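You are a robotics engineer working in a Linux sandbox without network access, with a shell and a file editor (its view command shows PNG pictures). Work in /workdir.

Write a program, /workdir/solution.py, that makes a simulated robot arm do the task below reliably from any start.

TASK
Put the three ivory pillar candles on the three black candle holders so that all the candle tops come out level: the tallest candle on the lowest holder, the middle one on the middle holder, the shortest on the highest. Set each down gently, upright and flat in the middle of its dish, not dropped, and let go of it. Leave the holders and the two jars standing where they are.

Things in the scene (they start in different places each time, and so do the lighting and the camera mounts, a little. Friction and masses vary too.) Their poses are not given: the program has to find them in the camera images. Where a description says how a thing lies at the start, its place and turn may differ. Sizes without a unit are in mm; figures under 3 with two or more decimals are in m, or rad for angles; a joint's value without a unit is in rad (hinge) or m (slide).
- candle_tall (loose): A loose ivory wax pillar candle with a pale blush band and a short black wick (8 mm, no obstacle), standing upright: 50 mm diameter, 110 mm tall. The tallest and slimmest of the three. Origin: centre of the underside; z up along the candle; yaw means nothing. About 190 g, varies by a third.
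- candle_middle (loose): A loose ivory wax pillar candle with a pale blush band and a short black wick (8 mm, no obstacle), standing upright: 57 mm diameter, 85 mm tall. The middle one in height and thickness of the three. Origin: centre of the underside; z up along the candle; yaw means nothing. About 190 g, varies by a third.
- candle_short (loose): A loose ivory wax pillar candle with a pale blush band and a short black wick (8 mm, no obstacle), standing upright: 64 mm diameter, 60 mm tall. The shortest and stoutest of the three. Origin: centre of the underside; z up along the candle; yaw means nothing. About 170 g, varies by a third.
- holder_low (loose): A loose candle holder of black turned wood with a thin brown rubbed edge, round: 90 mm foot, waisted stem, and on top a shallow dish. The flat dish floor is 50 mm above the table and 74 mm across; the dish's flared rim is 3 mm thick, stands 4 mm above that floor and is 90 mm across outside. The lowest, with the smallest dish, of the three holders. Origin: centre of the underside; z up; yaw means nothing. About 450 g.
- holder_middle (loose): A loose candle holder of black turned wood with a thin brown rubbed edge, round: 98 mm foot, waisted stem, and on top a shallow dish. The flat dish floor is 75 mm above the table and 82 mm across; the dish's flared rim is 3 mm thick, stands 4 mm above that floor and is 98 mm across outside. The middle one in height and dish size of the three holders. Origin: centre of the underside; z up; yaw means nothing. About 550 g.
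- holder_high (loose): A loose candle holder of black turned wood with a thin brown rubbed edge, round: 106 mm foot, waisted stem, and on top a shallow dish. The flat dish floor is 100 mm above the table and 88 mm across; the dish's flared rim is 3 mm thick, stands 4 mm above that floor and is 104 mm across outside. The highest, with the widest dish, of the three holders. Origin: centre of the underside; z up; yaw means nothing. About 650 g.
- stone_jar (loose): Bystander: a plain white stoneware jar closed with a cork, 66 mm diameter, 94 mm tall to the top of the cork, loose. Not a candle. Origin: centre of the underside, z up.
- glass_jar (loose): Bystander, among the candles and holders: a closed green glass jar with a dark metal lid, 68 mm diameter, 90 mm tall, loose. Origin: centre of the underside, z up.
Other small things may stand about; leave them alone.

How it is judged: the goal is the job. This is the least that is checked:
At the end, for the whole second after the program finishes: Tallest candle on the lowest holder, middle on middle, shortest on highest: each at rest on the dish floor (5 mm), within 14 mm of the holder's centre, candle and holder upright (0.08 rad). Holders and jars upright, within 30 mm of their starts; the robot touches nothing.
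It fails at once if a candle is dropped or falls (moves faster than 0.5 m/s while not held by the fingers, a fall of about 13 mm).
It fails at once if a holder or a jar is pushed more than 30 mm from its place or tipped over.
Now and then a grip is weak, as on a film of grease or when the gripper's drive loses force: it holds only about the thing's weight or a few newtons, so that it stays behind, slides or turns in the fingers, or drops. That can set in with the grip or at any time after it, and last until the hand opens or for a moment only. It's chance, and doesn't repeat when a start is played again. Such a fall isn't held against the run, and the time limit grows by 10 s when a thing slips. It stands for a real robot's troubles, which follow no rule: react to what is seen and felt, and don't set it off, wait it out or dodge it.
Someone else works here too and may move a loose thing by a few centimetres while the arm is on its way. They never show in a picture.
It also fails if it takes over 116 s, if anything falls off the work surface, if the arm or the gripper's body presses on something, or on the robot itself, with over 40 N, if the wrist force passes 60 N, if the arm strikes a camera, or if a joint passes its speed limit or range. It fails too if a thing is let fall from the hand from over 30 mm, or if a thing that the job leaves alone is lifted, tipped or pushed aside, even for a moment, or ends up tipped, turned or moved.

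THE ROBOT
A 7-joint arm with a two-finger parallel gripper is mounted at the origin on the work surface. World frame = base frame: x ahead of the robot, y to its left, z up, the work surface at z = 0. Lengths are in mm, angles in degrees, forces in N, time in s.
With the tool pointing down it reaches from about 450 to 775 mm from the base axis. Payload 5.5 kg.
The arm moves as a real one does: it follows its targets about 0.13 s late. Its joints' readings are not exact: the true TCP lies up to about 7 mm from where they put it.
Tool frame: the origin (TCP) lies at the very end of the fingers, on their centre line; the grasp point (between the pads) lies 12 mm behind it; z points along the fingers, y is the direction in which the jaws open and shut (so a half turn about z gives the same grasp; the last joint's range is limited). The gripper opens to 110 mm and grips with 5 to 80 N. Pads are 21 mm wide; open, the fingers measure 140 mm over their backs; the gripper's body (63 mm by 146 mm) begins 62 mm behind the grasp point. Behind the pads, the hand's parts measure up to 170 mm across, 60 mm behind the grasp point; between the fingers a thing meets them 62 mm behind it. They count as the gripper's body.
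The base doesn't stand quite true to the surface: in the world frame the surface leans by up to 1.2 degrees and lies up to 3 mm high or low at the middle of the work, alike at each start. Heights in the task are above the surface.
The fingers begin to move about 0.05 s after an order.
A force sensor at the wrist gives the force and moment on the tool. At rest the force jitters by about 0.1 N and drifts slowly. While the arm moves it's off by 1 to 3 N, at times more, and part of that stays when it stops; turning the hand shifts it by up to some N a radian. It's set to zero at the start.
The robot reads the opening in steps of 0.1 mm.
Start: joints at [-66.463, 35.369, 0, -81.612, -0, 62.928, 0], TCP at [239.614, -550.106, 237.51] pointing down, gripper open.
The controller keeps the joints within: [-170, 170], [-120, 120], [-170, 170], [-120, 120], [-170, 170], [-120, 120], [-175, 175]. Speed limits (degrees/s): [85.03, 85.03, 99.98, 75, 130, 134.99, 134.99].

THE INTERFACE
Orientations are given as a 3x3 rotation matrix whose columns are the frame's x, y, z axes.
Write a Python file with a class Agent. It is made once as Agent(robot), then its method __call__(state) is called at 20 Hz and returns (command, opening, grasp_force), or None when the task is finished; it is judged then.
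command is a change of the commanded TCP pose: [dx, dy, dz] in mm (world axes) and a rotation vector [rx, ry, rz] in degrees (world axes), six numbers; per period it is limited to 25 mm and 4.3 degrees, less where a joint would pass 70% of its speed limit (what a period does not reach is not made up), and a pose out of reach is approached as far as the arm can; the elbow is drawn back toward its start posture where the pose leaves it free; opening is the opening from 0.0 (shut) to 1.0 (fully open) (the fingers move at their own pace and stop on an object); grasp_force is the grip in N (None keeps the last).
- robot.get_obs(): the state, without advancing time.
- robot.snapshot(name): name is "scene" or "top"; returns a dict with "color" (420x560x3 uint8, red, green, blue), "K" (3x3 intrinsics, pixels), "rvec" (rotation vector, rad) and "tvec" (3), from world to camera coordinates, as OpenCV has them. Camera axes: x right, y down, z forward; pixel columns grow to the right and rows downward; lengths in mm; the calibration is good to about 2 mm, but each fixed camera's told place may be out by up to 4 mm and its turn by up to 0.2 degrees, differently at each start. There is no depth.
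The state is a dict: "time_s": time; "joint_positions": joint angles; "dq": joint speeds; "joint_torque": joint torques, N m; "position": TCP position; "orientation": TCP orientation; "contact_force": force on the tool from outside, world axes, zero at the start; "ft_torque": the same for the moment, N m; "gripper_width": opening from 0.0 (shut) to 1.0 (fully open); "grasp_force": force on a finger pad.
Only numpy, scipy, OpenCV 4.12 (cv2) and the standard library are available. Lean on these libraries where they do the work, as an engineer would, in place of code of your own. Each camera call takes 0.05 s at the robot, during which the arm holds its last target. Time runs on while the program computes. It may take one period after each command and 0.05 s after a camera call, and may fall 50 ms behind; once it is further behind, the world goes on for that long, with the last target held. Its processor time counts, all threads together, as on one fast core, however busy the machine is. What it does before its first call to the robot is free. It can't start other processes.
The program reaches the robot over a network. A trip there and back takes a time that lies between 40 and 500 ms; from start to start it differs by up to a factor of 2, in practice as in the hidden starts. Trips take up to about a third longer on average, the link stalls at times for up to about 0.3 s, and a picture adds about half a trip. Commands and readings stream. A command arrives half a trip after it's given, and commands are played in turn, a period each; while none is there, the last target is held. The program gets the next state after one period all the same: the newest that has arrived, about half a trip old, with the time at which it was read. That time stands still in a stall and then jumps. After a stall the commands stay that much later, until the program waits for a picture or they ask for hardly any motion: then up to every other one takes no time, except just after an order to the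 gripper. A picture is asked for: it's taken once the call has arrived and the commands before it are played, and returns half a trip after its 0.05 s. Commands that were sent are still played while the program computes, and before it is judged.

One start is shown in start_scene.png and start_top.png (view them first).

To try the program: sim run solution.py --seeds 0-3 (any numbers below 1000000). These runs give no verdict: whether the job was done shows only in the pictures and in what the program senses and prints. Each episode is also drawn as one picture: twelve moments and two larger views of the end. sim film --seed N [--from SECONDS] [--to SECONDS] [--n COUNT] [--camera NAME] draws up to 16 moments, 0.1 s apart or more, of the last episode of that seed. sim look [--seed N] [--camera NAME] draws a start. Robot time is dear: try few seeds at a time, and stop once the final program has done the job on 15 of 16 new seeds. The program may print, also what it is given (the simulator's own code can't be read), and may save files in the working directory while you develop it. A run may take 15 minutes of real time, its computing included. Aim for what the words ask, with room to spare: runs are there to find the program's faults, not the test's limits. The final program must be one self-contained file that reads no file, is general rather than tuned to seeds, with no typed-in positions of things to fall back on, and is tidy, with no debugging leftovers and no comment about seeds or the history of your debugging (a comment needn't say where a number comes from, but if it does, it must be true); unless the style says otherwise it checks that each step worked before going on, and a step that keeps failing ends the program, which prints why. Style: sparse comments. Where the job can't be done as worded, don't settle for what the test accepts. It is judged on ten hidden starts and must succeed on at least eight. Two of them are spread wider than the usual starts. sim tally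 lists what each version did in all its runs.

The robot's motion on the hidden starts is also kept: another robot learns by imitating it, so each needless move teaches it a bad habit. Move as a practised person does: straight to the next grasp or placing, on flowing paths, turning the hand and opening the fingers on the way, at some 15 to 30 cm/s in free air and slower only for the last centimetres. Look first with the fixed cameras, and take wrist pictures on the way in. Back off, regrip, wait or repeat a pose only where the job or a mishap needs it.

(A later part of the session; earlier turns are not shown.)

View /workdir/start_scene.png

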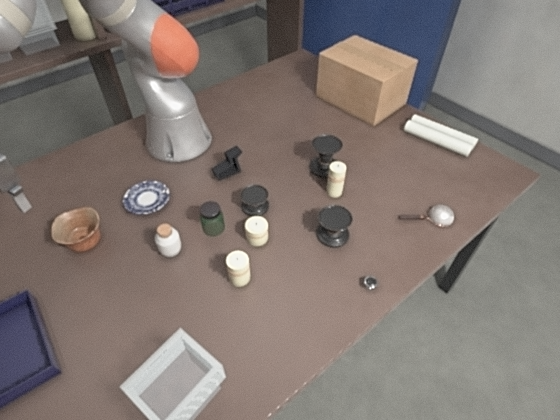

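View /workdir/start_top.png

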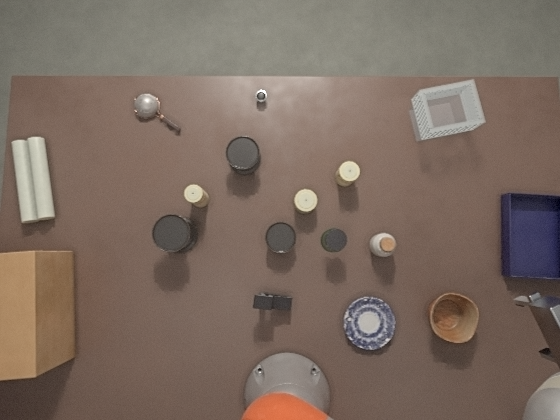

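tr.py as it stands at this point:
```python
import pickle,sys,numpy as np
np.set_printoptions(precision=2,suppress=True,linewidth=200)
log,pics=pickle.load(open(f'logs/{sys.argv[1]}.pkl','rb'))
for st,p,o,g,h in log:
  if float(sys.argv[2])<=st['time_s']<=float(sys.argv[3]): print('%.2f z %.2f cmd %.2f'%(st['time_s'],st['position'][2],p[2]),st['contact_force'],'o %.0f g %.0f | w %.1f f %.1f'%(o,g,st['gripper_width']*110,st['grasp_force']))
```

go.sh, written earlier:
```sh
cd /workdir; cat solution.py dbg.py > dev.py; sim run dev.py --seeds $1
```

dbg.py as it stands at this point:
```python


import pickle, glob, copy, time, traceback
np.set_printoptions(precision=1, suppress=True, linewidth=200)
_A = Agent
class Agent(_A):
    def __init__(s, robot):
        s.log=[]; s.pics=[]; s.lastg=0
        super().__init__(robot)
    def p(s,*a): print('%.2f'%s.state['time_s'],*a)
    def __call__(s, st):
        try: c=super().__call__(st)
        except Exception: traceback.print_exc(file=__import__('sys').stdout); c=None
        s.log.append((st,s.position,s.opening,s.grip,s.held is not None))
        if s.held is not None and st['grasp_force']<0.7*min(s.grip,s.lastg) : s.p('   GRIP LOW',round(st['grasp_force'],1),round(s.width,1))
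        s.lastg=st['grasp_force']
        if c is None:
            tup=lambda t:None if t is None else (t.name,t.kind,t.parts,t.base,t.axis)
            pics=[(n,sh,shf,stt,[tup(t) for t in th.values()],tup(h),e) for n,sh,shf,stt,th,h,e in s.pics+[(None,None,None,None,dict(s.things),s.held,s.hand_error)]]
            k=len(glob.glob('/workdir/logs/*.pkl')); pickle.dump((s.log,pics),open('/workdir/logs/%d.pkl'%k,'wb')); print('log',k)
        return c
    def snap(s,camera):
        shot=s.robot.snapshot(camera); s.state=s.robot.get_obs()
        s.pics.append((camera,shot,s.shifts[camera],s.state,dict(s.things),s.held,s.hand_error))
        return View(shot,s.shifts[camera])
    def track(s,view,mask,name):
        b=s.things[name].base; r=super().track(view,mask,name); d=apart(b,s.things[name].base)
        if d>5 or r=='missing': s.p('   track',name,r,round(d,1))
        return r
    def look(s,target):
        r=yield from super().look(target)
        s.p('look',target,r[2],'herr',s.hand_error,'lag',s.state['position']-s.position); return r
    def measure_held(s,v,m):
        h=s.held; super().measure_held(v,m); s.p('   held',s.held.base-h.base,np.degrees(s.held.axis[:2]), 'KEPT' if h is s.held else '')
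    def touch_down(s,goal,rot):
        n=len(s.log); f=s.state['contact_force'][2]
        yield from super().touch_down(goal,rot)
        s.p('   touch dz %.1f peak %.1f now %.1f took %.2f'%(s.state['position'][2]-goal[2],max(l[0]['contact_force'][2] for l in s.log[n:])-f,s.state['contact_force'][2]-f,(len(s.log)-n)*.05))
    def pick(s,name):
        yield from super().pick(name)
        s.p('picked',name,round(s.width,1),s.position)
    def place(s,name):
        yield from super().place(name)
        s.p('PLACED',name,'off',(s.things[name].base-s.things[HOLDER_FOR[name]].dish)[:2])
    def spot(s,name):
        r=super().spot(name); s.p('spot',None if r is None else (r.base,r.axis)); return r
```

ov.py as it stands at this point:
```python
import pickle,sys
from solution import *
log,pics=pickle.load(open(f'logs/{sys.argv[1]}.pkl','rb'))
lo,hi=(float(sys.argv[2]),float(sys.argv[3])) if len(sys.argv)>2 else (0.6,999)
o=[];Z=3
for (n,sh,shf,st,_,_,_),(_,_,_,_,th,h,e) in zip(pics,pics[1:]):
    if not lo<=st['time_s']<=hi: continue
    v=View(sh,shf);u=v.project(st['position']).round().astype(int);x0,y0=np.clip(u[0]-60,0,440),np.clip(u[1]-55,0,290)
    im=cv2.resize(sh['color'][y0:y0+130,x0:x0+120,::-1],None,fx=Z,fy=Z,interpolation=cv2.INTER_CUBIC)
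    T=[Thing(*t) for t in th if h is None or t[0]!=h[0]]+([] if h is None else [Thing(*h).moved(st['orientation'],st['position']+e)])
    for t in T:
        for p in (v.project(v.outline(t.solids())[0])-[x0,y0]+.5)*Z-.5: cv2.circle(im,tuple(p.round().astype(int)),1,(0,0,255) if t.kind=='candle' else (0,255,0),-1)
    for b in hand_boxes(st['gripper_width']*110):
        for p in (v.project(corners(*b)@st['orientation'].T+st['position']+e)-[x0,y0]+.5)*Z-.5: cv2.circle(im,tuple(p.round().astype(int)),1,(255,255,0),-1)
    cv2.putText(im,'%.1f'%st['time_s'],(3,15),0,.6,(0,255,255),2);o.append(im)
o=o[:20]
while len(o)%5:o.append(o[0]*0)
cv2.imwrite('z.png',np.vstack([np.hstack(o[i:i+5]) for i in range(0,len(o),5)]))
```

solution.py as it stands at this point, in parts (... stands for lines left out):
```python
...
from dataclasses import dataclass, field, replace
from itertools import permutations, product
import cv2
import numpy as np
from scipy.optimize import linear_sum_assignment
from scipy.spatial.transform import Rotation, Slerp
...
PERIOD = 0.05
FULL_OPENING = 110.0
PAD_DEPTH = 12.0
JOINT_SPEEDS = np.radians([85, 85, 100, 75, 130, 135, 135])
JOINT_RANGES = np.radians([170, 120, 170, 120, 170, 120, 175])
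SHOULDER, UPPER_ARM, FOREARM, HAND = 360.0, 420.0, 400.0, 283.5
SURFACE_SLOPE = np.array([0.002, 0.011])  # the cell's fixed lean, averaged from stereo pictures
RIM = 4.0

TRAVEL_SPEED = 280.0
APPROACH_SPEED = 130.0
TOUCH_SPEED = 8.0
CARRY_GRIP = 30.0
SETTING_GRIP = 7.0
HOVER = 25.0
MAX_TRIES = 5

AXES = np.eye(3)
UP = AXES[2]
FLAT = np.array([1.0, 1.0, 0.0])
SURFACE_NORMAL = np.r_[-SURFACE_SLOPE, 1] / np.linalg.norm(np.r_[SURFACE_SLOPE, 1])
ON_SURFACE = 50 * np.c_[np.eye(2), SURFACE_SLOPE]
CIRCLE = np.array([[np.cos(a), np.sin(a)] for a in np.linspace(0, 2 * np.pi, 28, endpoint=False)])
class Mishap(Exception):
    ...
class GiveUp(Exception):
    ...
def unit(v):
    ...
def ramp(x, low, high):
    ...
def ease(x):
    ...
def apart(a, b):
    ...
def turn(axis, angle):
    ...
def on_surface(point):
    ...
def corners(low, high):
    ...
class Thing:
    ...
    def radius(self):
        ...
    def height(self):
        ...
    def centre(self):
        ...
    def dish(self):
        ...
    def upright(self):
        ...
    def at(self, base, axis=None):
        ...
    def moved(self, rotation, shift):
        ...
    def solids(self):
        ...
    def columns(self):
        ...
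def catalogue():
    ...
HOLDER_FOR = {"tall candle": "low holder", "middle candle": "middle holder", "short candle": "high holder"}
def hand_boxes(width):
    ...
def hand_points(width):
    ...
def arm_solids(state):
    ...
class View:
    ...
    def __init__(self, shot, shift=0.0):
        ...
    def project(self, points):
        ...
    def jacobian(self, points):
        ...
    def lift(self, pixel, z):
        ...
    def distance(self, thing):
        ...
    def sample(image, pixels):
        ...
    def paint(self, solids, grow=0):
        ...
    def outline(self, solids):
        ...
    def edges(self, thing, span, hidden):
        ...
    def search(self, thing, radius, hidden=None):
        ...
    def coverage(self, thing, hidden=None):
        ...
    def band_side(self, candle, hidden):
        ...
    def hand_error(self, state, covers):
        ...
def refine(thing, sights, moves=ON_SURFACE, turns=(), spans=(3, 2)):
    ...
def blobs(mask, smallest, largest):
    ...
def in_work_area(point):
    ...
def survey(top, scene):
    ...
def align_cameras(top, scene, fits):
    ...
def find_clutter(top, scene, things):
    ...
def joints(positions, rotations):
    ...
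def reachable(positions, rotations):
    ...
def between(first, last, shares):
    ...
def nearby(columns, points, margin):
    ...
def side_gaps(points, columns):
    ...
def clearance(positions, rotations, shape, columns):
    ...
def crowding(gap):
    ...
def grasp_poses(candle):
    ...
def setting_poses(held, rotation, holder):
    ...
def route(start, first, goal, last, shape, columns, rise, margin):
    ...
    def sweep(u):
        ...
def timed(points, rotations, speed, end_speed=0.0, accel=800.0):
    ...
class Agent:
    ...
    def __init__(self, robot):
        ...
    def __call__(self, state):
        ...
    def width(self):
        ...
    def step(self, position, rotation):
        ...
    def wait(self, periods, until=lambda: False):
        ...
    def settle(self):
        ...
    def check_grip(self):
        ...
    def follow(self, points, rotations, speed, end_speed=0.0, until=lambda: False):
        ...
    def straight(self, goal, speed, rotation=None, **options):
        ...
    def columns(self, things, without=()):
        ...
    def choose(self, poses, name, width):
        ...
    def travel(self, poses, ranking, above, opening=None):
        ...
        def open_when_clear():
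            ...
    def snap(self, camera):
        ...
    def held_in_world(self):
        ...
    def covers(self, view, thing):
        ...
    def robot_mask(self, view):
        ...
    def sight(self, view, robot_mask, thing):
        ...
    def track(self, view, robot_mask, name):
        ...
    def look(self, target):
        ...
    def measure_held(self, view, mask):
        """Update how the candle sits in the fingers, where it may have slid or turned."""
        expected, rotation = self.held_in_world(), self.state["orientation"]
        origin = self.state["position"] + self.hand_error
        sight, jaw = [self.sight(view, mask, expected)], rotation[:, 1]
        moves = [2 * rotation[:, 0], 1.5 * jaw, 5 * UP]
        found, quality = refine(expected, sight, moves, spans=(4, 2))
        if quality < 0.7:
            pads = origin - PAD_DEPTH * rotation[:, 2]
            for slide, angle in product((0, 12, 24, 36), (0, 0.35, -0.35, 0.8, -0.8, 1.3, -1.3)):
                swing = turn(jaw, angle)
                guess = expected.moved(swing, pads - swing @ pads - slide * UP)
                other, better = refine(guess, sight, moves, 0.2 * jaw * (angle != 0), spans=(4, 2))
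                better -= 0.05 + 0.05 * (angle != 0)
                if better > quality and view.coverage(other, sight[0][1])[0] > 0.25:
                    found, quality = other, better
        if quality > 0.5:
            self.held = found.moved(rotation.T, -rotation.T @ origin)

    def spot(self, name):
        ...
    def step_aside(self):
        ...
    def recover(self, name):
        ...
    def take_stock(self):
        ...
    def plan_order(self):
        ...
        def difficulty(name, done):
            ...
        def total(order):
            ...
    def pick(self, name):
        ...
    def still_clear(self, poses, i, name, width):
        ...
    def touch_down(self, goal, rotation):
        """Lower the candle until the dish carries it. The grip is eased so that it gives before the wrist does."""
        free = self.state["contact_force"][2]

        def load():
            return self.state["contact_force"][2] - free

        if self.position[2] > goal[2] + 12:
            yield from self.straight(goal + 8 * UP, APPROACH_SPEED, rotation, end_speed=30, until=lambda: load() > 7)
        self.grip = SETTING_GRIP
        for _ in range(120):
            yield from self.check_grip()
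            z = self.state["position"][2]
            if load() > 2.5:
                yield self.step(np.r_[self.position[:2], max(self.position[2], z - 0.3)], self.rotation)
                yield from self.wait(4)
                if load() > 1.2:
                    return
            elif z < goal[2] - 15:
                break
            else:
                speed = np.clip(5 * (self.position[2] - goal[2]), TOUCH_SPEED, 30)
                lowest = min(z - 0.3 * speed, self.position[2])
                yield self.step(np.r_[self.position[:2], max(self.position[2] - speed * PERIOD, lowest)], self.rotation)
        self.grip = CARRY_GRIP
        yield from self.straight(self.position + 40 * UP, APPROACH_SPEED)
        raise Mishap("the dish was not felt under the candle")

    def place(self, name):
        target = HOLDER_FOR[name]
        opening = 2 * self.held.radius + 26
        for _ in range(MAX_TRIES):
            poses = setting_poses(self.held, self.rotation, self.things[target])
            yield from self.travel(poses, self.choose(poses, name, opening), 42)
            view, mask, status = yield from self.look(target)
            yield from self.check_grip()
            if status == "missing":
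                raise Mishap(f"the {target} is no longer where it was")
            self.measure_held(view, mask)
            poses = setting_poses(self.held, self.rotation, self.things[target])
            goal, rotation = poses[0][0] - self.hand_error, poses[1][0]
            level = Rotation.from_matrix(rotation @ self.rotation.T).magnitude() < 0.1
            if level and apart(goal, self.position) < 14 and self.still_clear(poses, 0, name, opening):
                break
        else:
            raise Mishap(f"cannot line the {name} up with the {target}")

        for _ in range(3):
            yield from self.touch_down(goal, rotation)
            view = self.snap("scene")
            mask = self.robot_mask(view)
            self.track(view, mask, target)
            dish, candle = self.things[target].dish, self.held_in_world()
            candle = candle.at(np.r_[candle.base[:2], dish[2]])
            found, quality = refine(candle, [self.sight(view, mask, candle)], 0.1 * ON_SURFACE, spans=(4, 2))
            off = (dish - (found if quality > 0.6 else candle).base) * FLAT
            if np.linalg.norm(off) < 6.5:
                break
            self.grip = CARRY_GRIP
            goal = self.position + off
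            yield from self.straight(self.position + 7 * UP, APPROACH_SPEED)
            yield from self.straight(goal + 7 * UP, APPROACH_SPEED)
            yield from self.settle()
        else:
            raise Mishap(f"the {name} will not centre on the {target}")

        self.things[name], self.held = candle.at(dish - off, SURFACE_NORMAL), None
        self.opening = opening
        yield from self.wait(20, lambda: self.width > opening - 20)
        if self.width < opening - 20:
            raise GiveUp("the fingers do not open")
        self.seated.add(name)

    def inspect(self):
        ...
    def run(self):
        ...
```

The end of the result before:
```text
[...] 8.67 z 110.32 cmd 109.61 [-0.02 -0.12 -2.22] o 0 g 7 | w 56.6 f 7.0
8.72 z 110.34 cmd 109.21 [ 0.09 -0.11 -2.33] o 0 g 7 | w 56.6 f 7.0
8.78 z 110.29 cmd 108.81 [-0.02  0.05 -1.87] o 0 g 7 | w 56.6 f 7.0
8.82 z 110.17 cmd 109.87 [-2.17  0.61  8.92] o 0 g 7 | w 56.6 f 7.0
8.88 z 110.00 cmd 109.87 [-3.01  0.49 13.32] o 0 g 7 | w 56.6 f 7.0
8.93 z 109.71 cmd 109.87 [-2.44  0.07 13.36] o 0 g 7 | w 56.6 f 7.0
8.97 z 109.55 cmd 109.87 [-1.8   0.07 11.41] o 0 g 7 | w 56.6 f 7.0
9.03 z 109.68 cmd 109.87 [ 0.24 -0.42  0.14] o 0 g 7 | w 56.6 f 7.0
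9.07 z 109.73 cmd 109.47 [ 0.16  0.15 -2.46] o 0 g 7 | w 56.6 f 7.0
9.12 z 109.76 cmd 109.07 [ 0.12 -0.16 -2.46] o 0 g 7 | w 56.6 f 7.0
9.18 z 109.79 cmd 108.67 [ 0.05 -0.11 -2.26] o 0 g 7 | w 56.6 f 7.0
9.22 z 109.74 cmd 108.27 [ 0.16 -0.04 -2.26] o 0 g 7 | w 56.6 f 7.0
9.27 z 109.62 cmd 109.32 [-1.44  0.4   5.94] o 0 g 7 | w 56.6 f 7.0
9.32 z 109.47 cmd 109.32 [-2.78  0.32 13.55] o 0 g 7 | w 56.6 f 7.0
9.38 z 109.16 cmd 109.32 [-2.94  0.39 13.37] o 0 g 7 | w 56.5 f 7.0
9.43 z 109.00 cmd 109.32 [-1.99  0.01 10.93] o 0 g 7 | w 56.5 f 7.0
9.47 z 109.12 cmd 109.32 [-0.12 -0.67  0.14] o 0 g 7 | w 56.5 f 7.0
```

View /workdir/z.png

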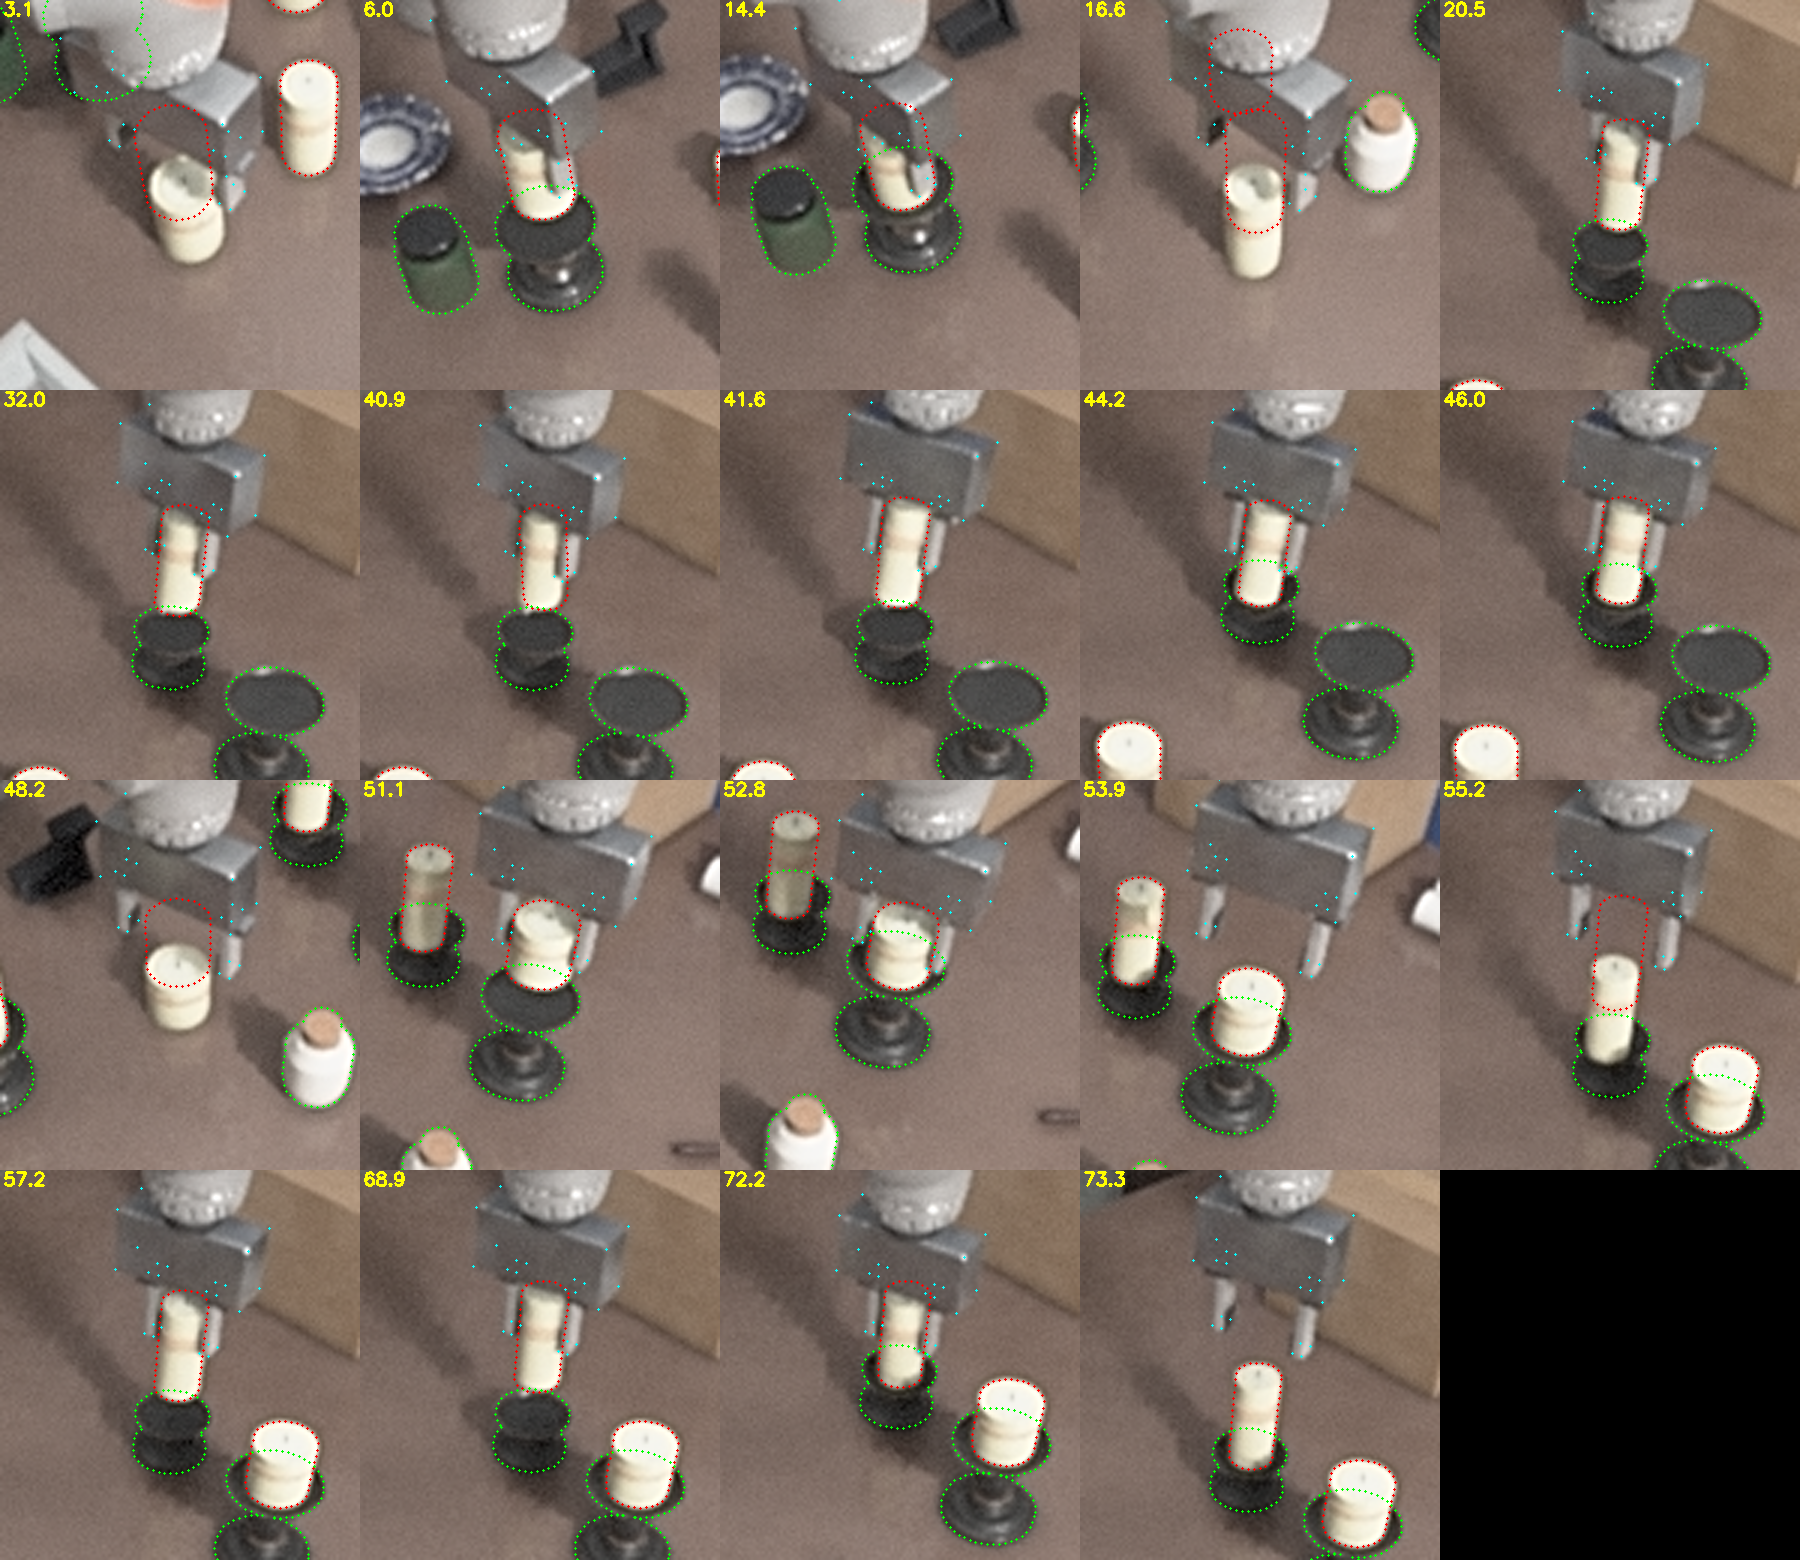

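```bash
cd /workdir; python3 - <<'E'
s=open('solution.py').read()
def rep(a,b):
    global s
    assert s.count(a)==1,a
    s=s.replace(a,b)
rep("CARRY_GRIP = 30.0\nSETTING_GRIP = 7.0","CARRY_GRIP = 18.0\nSETTING_GRIP = 6.0")
a=s.index("        for _ in range(120):");b=s.index("        self.grip = CARRY_GRIP\n        yield from self.straight(self.position + 40")
s=s[:a]+'''        while self.position[2] > goal[2] - 15:
            yield from self.check_grip()
            if load() > 2.2:
                yield from self.wait(4)
                if load() > 1.2:
                    return
            speed = np.clip(6 * (self.position[2] - goal[2]), TOUCH_SPEED, 35)
            yield self.step(self.position - speed * PERIOD * UP, self.rotation)
'''+s[b:]
rep("end_speed=30","end_speed=40")
rep("TOUCH_SPEED = 8.0","TOUCH_SPEED = 10.0")
a=s.index("        found, quality = refine(expected, sight, moves, spans=(4, 2))");b=s.index("        if quality > 0.5:\n            self.held")
s=s[:a]+'''        found, quality = refine(expected, sight, moves, spans=(4, 2))
        if quality < 0.75:
            pads = origin - PAD_DEPTH * rotation[:, 2]
            angles = (0, 0.35, -0.35, 0.8, -0.8, 1.3, -1.3) if quality < 0.65 else (0,)
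            for slide, angle in product((-12, 0, 12, 24, 36), angles):
                swing = turn(jaw, angle)
                guess = expected.moved(swing, pads - swing @ pads - slide * UP)
                other, better = refine(guess, sight, moves, 0.2 * jaw * (angle != 0), spans=(4, 2))
                better -= 0.15 if angle else 0.04
                if better > quality and view.coverage(other, sight[0][1])[0] > 0.25:
                    found, quality = other, better
'''+s[b:]
open('solution.py','w').write(s)
s=open('dbg.py').read()
rep("_A = Agent",'''_A = Agent
_refine=refine
LQ=[0]
def refine(*a,**k):
    r=_refine(*a,**k); LQ.append(r[1]); return r''')
rep("h=s.held; super().measure_held(v,m); s.p('   held',","h=s.held; n=len(LQ); super().measure_held(v,m); s.p('   held q %.2f n %d'%(LQ[n],len(LQ)-n),")
rep("r[2],'herr'","r[2],'q %.2f'%LQ[-1],'herr'")
rep("s.p('PLACED',name,","s.p('PLACED',name,'q %.2f'%LQ[-1],")
open('dbg.py','w').write(s)
s=open('ov.py').read()
rep("    v=View(sh,shf)","    if st['grasp_force']<1: h=None\n    v=View(sh,shf)")
open('ov.py','w').write(s)
E
sh go.sh 0-3
```

```text
seed 0: ran (26.88 s, 0.31 s of it while the program computed)
  peaks (forces smoothed over 0.04 s; joint_speed as a share of its limit): {'wrist_N': 13.27, 'joint_speed': 0.6}
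  printed:
    4.08 look middle candle seen q 0.85 herr [ 1.2  0.1 -0.3] lag [-0.2 -0.1  1. ]
    5.18 picked middle candle 56.3 [611.5 168.4  41.3]
    7.47 look middle holder seen q 0.75 herr [-2.2 -3.3  0.2] lag [-0.2  0.1  1. ]
    7.47    held q 0.76 n 1 [ 0.8  0.7 -1.3] [-0.  0.] 
    8.72    touch dz 0.5 peak 14.8 now 15.8 took 1.25
    9.02 PLACED middle candle q 0.87 off [ 0.5 -0.4]
    11.22 look short candle seen q 0.85 herr [1.2 1.5 0.1] lag [-0.1 -0.2  1.1]
    12.22 picked short candle 63.5 [484.6 185.1  27. ]
    13.87 look high holder seen q 0.77 herr [-1.  -1.4 -0. ] lag [-0.2  0.1  0.9]
    13.87    held q 0.80 n 1 [ 0.9  0.6 -0.6] [ 0. -0.] 
    15.02    touch dz -1.0 peak 14.9 now 14.2 took 1.15
    15.35 PLACED short candle q 0.85 off [ 2.7 -0.6]
    17.59 look tall candle seen q 0.83 herr [3.9 2.6 0.1] lag [-0.2 -0.2  0.9]
    18.69 picked tall candle 49.1 [597.4 378.1  68.2]
    22.91 look low holder seen q 0.81 herr [-2.7 -4.3  0.6] lag [-0.2  0.1  0.9]
    22.91    held q 0.80 n 1 [ 2.6  0.9 -2.2] [-0.  0.] 
    23.86    touch dz 1.6 peak 13.8 now 13.3 took 0.95
    24.32 PLACED tall candle q 0.90 off [-0.   2.1]
    All three candles stand on their holders.
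    log 1
seed 1: ran (29.02 s, 0.86 s of it while the program computed)
  peaks (forces smoothed over 0.04 s; joint_speed as a share of its limit): {'wrist_N': 13.94, 'joint_speed': 0.57}
  printed:
    2.71 look tall candle seen q 0.81 herr [-2.6 -1.1  0.8] lag [-0.2 -0.   0.8]
    3.84 picked tall candle 49.1 [ 449.5 -220.4   60.5]
    6.83 look low holder seen q 0.75 herr [0.6 0.7 0.1] lag [-0.2 -0.2  0.8]
    6.83    held q 0.81 n 1 [-0.  -0.7 -0.5] [-0. -0.] 
    8.18    touch dz -2.8 peak 16.4 now 16.0 took 1.35
    8.54 PLACED tall candle q 0.94 off [1.1 0.9]
    10.41 look short candle seen q 0.86 herr [-1.4  5.3  3. ] lag [-0.  -0.1  0.9]
    11.51 picked short candle 63.4 [334.9 386.1  26.1]
    14.88 look high holder seen q 0.78 herr [-3.4 -1.   0.8] lag [-0.3  0.2  0.7]
    14.88    held q 0.95 n 1 [ 1.3  0.2 -3.8] [0. 0.] 
    16.02    touch dz 0.0 peak 14.5 now 14.1 took 1.15
    16.43 PLACED short candle q 0.96 off [-0.2  1. ]
    17.96 look middle candle seen q 0.66 herr [-1.6 -0.8  0.3] lag [-0.1 -0.   0.8]
    19.11 picked middle candle 56.0 [609.4 -81.9  37.9]
    19.31    GRIP LOW 9.0 56.0
    19.66    GRIP LOW 0.0 53.2
    Trying again: the middle candle slipped out of the fingers
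    20.24 spot (array([609.4, -81.3,  -0.8]), array([-0., -0.,  1.]))
    21.05 spot (array([609.3, -81.1,  -0.8]), array([-0., -0.,  1.]))
    22.21 look middle candle seen q 0.66 herr [-2.3 -0.3  0.6] lag [-0.2  0.2  0.7]
    23.36 picked middle candle 55.9 [611.5 -81.3  37.7]
    25.07 look middle holder seen q 0.82 herr [ 1.2  0.1 -0.4] lag [-0.1 -0.2  0.8]
    25.07    held q 0.80 n 1 [ 0.2 -0.8 -2.2] [ 0. -0.] 
    26.18    touch dz -0.4 peak 14.7 now 14.2 took 1.10
    26.55 PLACED middle candle q 0.84 off [ 0.7 -0.8]
    All three candles stand on their holders.
    log 3
seed 2: ran (23.52 s, 0.27 s of it while the program computed)
  peaks (forces smoothed over 0.04 s; joint_speed as a share of its limit): {'wrist_N': 13.04, 'joint_speed': 0.6}; upsets: ['candle_tall was moved 19 mm at 4.0 s']
  printed:
    3.77    track stone jar seen 6.3
    3.77 look middle candle seen q 0.84 herr [ 1.3  0.2 -0.4] lag [-0.2 -0.1  1.2]
    4.88 picked middle candle 56.1 [487.5  96.9  40.3]
    6.81    track tall candle seen 18.5
    6.81 look middle holder seen q 0.72 herr [ 1.9 -0.5 -0.7] lag [-0.3 -0.2  0.7]
    6.81    held q 0.91 n 1 [ 0.2 -0.1  0.2] [-0. -0.] 
    8.01    touch dz -1.3 peak 14.0 now 13.9 took 1.20
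    8.28 PLACED middle candle q 0.93 off [ 1.3 -0.4]
    9.82 look tall candle seen q 0.80 herr [ 3.9 -0.9 -1.7] lag [ 0.  -0.   0.3]
    10.93 picked tall candle 49.4 [504.5 261.2  68.5]
    13.95 look low holder seen q 0.78 herr [ 1.  -1.5 -0.5] lag [-0.2  0.2  1.1]
    13.95    held q 0.96 n 1 [ 0.1 -0.5 -0. ] [0. 0.] 
    14.95    touch dz 0.5 peak 14.4 now 14.9 took 1.00
    15.23 PLACED tall candle q 0.89 off [-2.8  0.9]
    17.03 look short candle seen q 0.95 herr [ 1.8 -3.2 -1. ] lag [-0.1  0.   0.1]
    18.08 picked short candle 63.1 [ 548.4 -190.    24. ]
    19.90 look high holder seen q 0.71 herr [ 0.2 -2.5 -0.2] lag [-0.2  0.2  0.7]
    19.90    held q 0.95 n 1 [-0.2 -0.2  0.2] [-0.  0.] 
    20.99    touch dz -0.3 peak 15.0 now 14.9 took 1.10
    21.27 PLACED short candle q 0.95 off [ 1.  -0.1]
    All three candles stand on their holders.
    log 2
seed 3: ran (33.03 s, 1.91 s of it while the program computed)
  peaks (forces smoothed over 0.04 s; joint_speed as a share of its limit): {'wrist_N': 12.68, 'joint_speed': 0.59}; upsets: ['candle_tall was moved 25 mm at 2.3 s']
  printed:
    3.15    track tall candle seen 25.0
    3.15 look middle candle seen q 0.88 herr [-3.5 -4.9  0.2] lag [-0.3 -0.   0.9]
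    4.30 picked middle candle 56.3 [ 676.6 -210.6   36.7]
    Trying again: the middle candle slipped out of the fingers
    5.33 spot (array([ 674.7, -214.7,   -2.1]), array([-0., -0.,  1.]))
    6.22 spot (array([ 674.8, -214.8,   -2.1]), array([-0., -0.,  1.]))
    7.43 look middle candle seen q 0.86 herr [-2.  -4.1 -0.1] lag [-0.3  0.1  0.4]
    8.53 picked middle candle 55.9 [ 676.6 -210.9   37. ]
    10.38 look middle holder seen q 0.84 herr [-2.4 -5.2  0.1] lag [0.  0.  0.8]
    10.38    held q 0.81 n 1 [2.1 1.  1.7] [ 0. -0.] 
    11.73    touch dz -2.8 peak 14.4 now 13.7 took 1.35
    12.07 PLACED middle candle q 0.94 off [ 1.2 -0.2]
    13.91 look tall candle seen q 0.88 herr [-1.8 -3.6 -0.3] lag [-0.3 -0.   0.8]
    15.16 picked tall candle 49.5 [671.9 -77.1  63.7]
    15.21    GRIP LOW 7.6 49.7
    15.26    GRIP LOW 3.8 49.8
    Trying again: the tall candle slipped out of the fingers
    16.50 spot (array([673.1, -79.5,  -0.6]), array([-0., -0.,  1.]))
    17.38 spot (array([673.1, -79.4,  -0.6]), array([-0., -0.,  1.]))
    18.67 look tall candle seen q 0.88 herr [-1.3 -3.  -0.3] lag [-0.3  0.2  0.9]
    19.77 picked tall candle 49.6 [674.4 -77.4  63.7]
    22.62 look low holder seen q 0.70 herr [-0.7 -0.7 -0. ] lag [-0.1 -0.2  0.7]
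    22.62    held q 0.71 n 6 [0.8 0.8 0.9] [ 0. -0.] 
    23.88    touch dz -2.0 peak 14.1 now 14.4 took 1.25
    24.17 PLACED tall candle q 0.87 off [ 2.7 -1.4]
    26.25 look short candle seen q 0.91 herr [-0.2 -3.3 -0.7] lag [-0.2  0.1  1.2]
    27.26 picked short candle 63.1 [500.5  38.7  26.2]
    29.15 look high holder seen q 0.71 herr [ 0.1 -3.6 -1.5] lag [-0.3 -0.2  0.8]
    29.15    held q 0.78 n 1 [ 0.7  0.7 -0.3] [ 0. -0.] 
    30.45    touch dz -2.4 peak 14.8 now 13.9 took 1.30
    30.76 PLACED short candle q 0.91 off [ 3.5 -1.5]
    All three candles stand on their holders.
    log 4
seed 0 drawn, picture: /workdir/pics/film_22_0.png
seed 1 drawn, picture: /workdir/pics/film_22_1.png
seed 2 drawn, picture: /workdir/pics/film_22_2.png
seed 3 drawn, picture: /workdir/pics/film_22_3.png
4 run
```

View /workdir/pics/film_22_3.png

```bash
cd /workdir; python3 tr.py 4 3.9 5.2; echo; python3 tr.py 4 14.8 16.1; echo; python3 tr.py 3 18.8 20.1; cat > pl.py <<'E'
import pickle,sys,numpy as np,cv2
rows=[]
for k in sys.argv[1:]:
    log,_=pickle.load(open(f'logs/{k}.pkl','rb'))
    t=np.array([l[0]['time_s'] for l in log]);P=np.array([l[0]['position'] for l in log]);t,i=np.unique(t,return_index=True);P=P[i]
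    v=np.linalg.norm(np.diff(P,axis=0),axis=1)/np.diff(t);q7=np.array([log[j][0]['joint_positions'][6] for j in i]);w=np.array([log[j][0]['gripper_width'] for j in i])
    im=np.full((380,1800,3),255,'u1')
    def L(x,y,c): cv2.polylines(im,[np.c_[x,370-y].astype('i4')],False,c,1,cv2.LINE_AA)
    for y in(0,100,200,300):L(np.array([0,1300]),np.array([y,y]),(220,)*3)
    s=1300/max(t[-1],26)
    L(t*s,P[:,2],(255,0,0));L(t[1:]*s,v,(0,0,255));L(t*s,q7+180,(0,160,0));L(t*s,w*50,(0,0,0))
    L(1550-P[:,1]*.45,P[:,2],(255,0,0))
    rows.append(im)
cv2.imwrite('z2.png',np.vstack(rows))
E
python3 pl.py 1 2 3 4
```

View /workdir/z2.png

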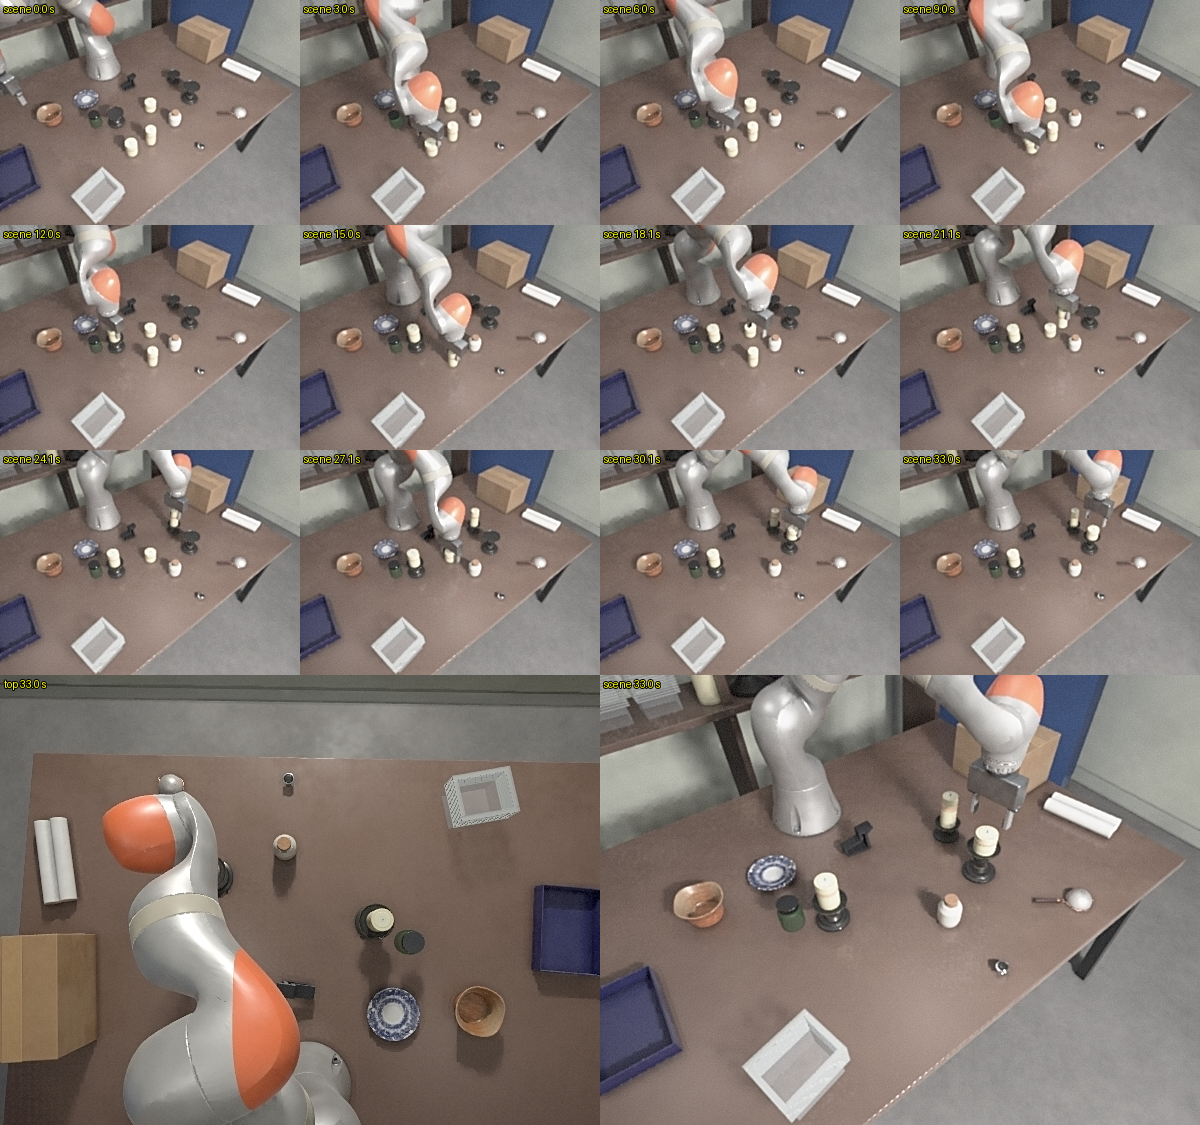

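```text
3.90 z 48.48 cmd 36.65 [ 0.46  0.03 -0.46] o 93 g 18 | w 93.0 f 0.0
3.95 z 43.63 cmd 36.65 [ 0.31 -0.05 -1.14] o 93 g 18 | w 93.0 f 0.0
4.00 z 40.29 cmd 36.65 [ 0.17 -0.86 -0.64] o 0 g 18 | w 93.0 f 0.0
4.04 z 38.52 cmd 36.65 [ 0.39 -0.46 -1.06] o 0 g 18 | w 93.0 f 0.0
4.10 z 37.29 cmd 36.65 [-0.11 -0.14 -0.34] o 0 g 18 | w 93.0 f 0.0
4.15 z 36.90 cmd 36.65 [ 0.15 -0.18 -0.32] o 0 g 18 | w 88.2 f 0.0
4.20 z 36.74 cmd 36.65 [ 0.3  -0.12 -0.05] o 0 g 18 | w 73.2 f 0.0
4.24 z 36.69 cmd 36.65 [-1.58  1.09 -1.43] o 0 g 18 | w 57.6 f 0.0
4.30 z 36.67 cmd 38.31 [-0.05  0.07  0.41] o 0 g 18 | w 56.3 f 18.0
4.34 z 36.66 cmd 40.75 [-0.19  0.08  0.46] o 0 g 18 | w 56.3 f 18.0
4.40 z 36.66 cmd 45.64 [-0.15  0.09  0.55] o 0 g 18 | w 56.3 f 18.0
4.45 z 36.83 cmd 52.60 [-0.22 -0.08 -2.85] o 0 g 18 | w 56.3 f 18.0
4.50 z 37.69 cmd 61.53 [-0.31  0.2  -3.29] o 0 g 18 | w 56.3 f 18.0
4.55 z 39.68 cmd 72.48 [-0.15  0.8  -3.81] o 0 g 18 | w 56.3 f 18.0
4.60 z 43.32 cmd 85.28 [-0.24  0.55 -4.1 ] o 0 g 18 | w 56.3 f 18.0
4.65 z 48.87 cmd 97.89 [ 0.2   0.12 -3.9 ] o 0 g 18 | w 56.3 f 18.0
4.70 z 56.44 cmd 109.59 [ 0.78  0.36 -2.67] o 0 g 18 | w 55.9 f 18.0
4.74 z 64.24 cmd 119.27 [ 0.41  0.29 -4.89] o 0 g 18 | w 55.9 f 18.0
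4.80 z 77.13 cmd 126.67 [ 0.96 -0.43 -5.44] o 0 g 18 | w 55.7 f 18.0
4.85 z 89.15 cmd 132.59 [ 2.08  1.22 -2.8 ] o 0 g 18 | w 32.0 f 0.0
4.90 z 100.91 cmd 137.02 [ 1.33  1.09 -0.19] o 0 g 18 | w 11.2 f 0.0
4.95 z 111.46 cmd 139.91 [-0.62  0.43  0.73] o 0 g 18 | w 3.9 f 0.0
4.99 z 118.94 cmd 141.35 [-0.68 -0.33  0.96] o 0 g 18 | w 1.6 f 0.0
5.05 z 127.44 cmd 141.35 [-0.69 -0.87  0.37] o 0 g 18 | w 0.5 f 0.0

14.81 z 65.18 cmd 63.65 [ 0.24 -0.39 -0.89] o 0 g 18 | w 86.0 f 0.0
14.86 z 64.26 cmd 63.65 [-0.14 -0.71 -0.4 ] o 0 g 18 | w 86.0 f 0.0
14.91 z 63.89 cmd 63.65 [-0.03 -0.32 -0.22] o 0 g 18 | w 79.2 f 0.0
14.93 z 63.80 cmd 63.65 [-0.11 -0.29 -0.02] o 0 g 18 | w 71.8 f 0.0
14.93 z 63.80 cmd 63.65 [-0.11 -0.29 -0.02] o 0 g 18 | w 71.8 f 0.0
14.93 z 63.80 cmd 63.65 [-0.11 -0.29 -0.02] o 0 g 18 | w 71.8 f 0.0
14.93 z 63.80 cmd 63.65 [-0.11 -0.29 -0.02] o 0 g 18 | w 71.8 f 0.0
15.16 z 63.69 cmd 65.35 [-0.05 -0.26  0.9 ] o 0 g 18 | w 49.5 f 18.0
15.21 z 63.69 cmd 67.76 [ 0.04 -0.16  0.38] o 0 g 18 | w 49.7 f 7.6
15.26 z 63.68 cmd 72.65 [ 0.12 -0.23  0.27] o 0 g 18 | w 49.8 f 3.8
15.31 z 63.67 cmd 79.64 [ 0.15 -0.22  0.19] o 0 g 18 | w 50.0 f 3.5
15.35 z 63.68 cmd 88.61 [ 0.15 -0.24  0.2 ] o 0 g 18 | w 50.0 f 3.5
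15.41 z 63.68 cmd 99.57 [ 0.12 -0.28  0.31] o 0 g 18 | w 50.0 f 3.5
15.46 z 63.75 cmd 112.52 [-0.04 -0.25 -1.12] o 0 g 18 | w 50.0 f 3.5
15.51 z 64.40 cmd 126.50 [ 0.61 -0.11 -1.39] o 0 g 18 | w 49.8 f 3.5
15.56 z 65.99 cmd 140.47 [ 0.53 -0.33 -2.14] o 0 g 18 | w 49.8 f 3.5
15.61 z 69.05 cmd 154.20 [ 0.63 -0.06 -3.14] o 0 g 18 | w 49.8 f 3.5
15.66 z 73.96 cmd 166.69 [ 1.74  0.28 -1.93] o 0 g 18 | w 49.8 f 3.5
15.71 z 80.86 cmd 177.20 [ 1.68 -0.27 -2.42] o 0 g 18 | w 49.8 f 3.5
15.76 z 89.75 cmd 185.21 [ 0.11 -0.55 -3.16] o 0 g 18 | w 49.8 f 3.5
15.81 z 100.59 cmd 190.94 [ 0.51  0.3  -3.94] o 0 g 18 | w 49.7 f 3.5
15.86 z 113.01 cmd 195.53 [-0.53 -0.97 -2.35] o 0 g 18 | w 36.0 f 0.0
15.90 z 124.08 cmd 198.97 [ 0.45 -0.49 -1.68] o 0 g 18 | w 15.0 f 0.0
15.96 z 139.91 cmd 201.20 [ 2.06 -2.52 -0.37] o 0 g 18 | w 4.4 f 0.0
16.01 z 153.02 cmd 202.32 [ 0.73 -3.49  0.58] o 0 g 18 | w 1.5 f 0.0
16.06 z 165.03 cmd 202.32 [-1.03 -2.38 -0.23] o 0 g 18 | w 0.5 f 0.0

18.81 z 42.92 cmd 37.92 [ 0.22  0.17 -1.09] o 0 g 18 | w 93.0 f 0.0
18.86 z 40.30 cmd 37.92 [ 0.08  0.48 -0.54] o 0 g 18 | w 93.0 f 0.0
18.90 z 39.07 cmd 37.92 [ 0.21 -0.19 -0.23] o 0 g 18 | w 93.0 f 0.0
18.96 z 38.31 cmd 37.92 [ 0.36  0.12 -0.28] o 0 g 18 | w 91.4 f 0.0
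19.01 z 38.08 cmd 37.92 [0.23 0.07 0.07] o 0 g 18 | w 78.8 f 0.0
19.05 z 37.99 cmd 37.92 [0.3  0.23 0.09] o 0 g 18 | w 64.0 f 0.0
19.11 z 37.98 cmd 39.54 [-0.31  0.06  1.62] o 0 g 18 | w 56.0 f 18.0
19.16 z 37.97 cmd 41.81 [-0.2   0.12  2.01] o 0 g 18 | w 56.0 f 18.0
19.20 z 37.97 cmd 46.43 [-0.24  0.13  2.13] o 0 g 18 | w 56.0 f 18.0
19.26 z 38.04 cmd 53.06 [ 0.22 -0.29 -0.82] o 0 g 18 | w 56.0 f 17.9
19.31 z 38.64 cmd 61.55 [ 0.71 -0.03 -1.81] o 0 g 18 | w 56.0 f 9.0
19.36 z 40.15 cmd 71.92 [ 0.58  0.16 -2.65] o 0 g 18 | w 56.0 f 8.3
19.41 z 43.04 cmd 84.15 [ 0.58 -0.47 -2.73] o 0 g 18 | w 56.0 f 8.2
19.46 z 47.70 cmd 96.68 [ 0.93 -0.35 -2.67] o 0 g 18 | w 56.0 f 8.2
19.51 z 54.23 cmd 108.27 [ 0.43  0.95 -2.84] o 0 g 18 | w 56.0 f 8.2
19.55 z 61.11 cmd 118.64 [ 0.08 -0.45 -3.7 ] o 0 g 18 | w 56.0 f 8.2
19.61 z 72.87 cmd 127.37 [-0.05 -1.43 -2.16] o 0 g 18 | w 55.9 f 8.2
19.66 z 84.28 cmd 134.70 [-1.73 -2.7  -0.06] o 0 g 18 | w 53.2 f 0.0
19.71 z 95.99 cmd 140.56 [-0.17 -4.15  1.54] o 0 g 18 | w 19.5 f 0.0
19.76 z 107.18 cmd 144.96 [ 2.4  -3.26  2.14] o 0 g 18 | w 6.8 f 0.0
19.81 z 117.26 cmd 147.82 [ 3.36 -3.33  1.13] o 0 g 18 | w 2.3 f 0.0
19.86 z 126.01 cmd 149.25 [ 0.01 -0.39  0.92] o 0 g 18 | w 0.9 f 0.0
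19.91 z 133.35 cmd 149.25 [0.14 1.78 1.51] o 0 g 18 | w 0.4 f 0.0
```

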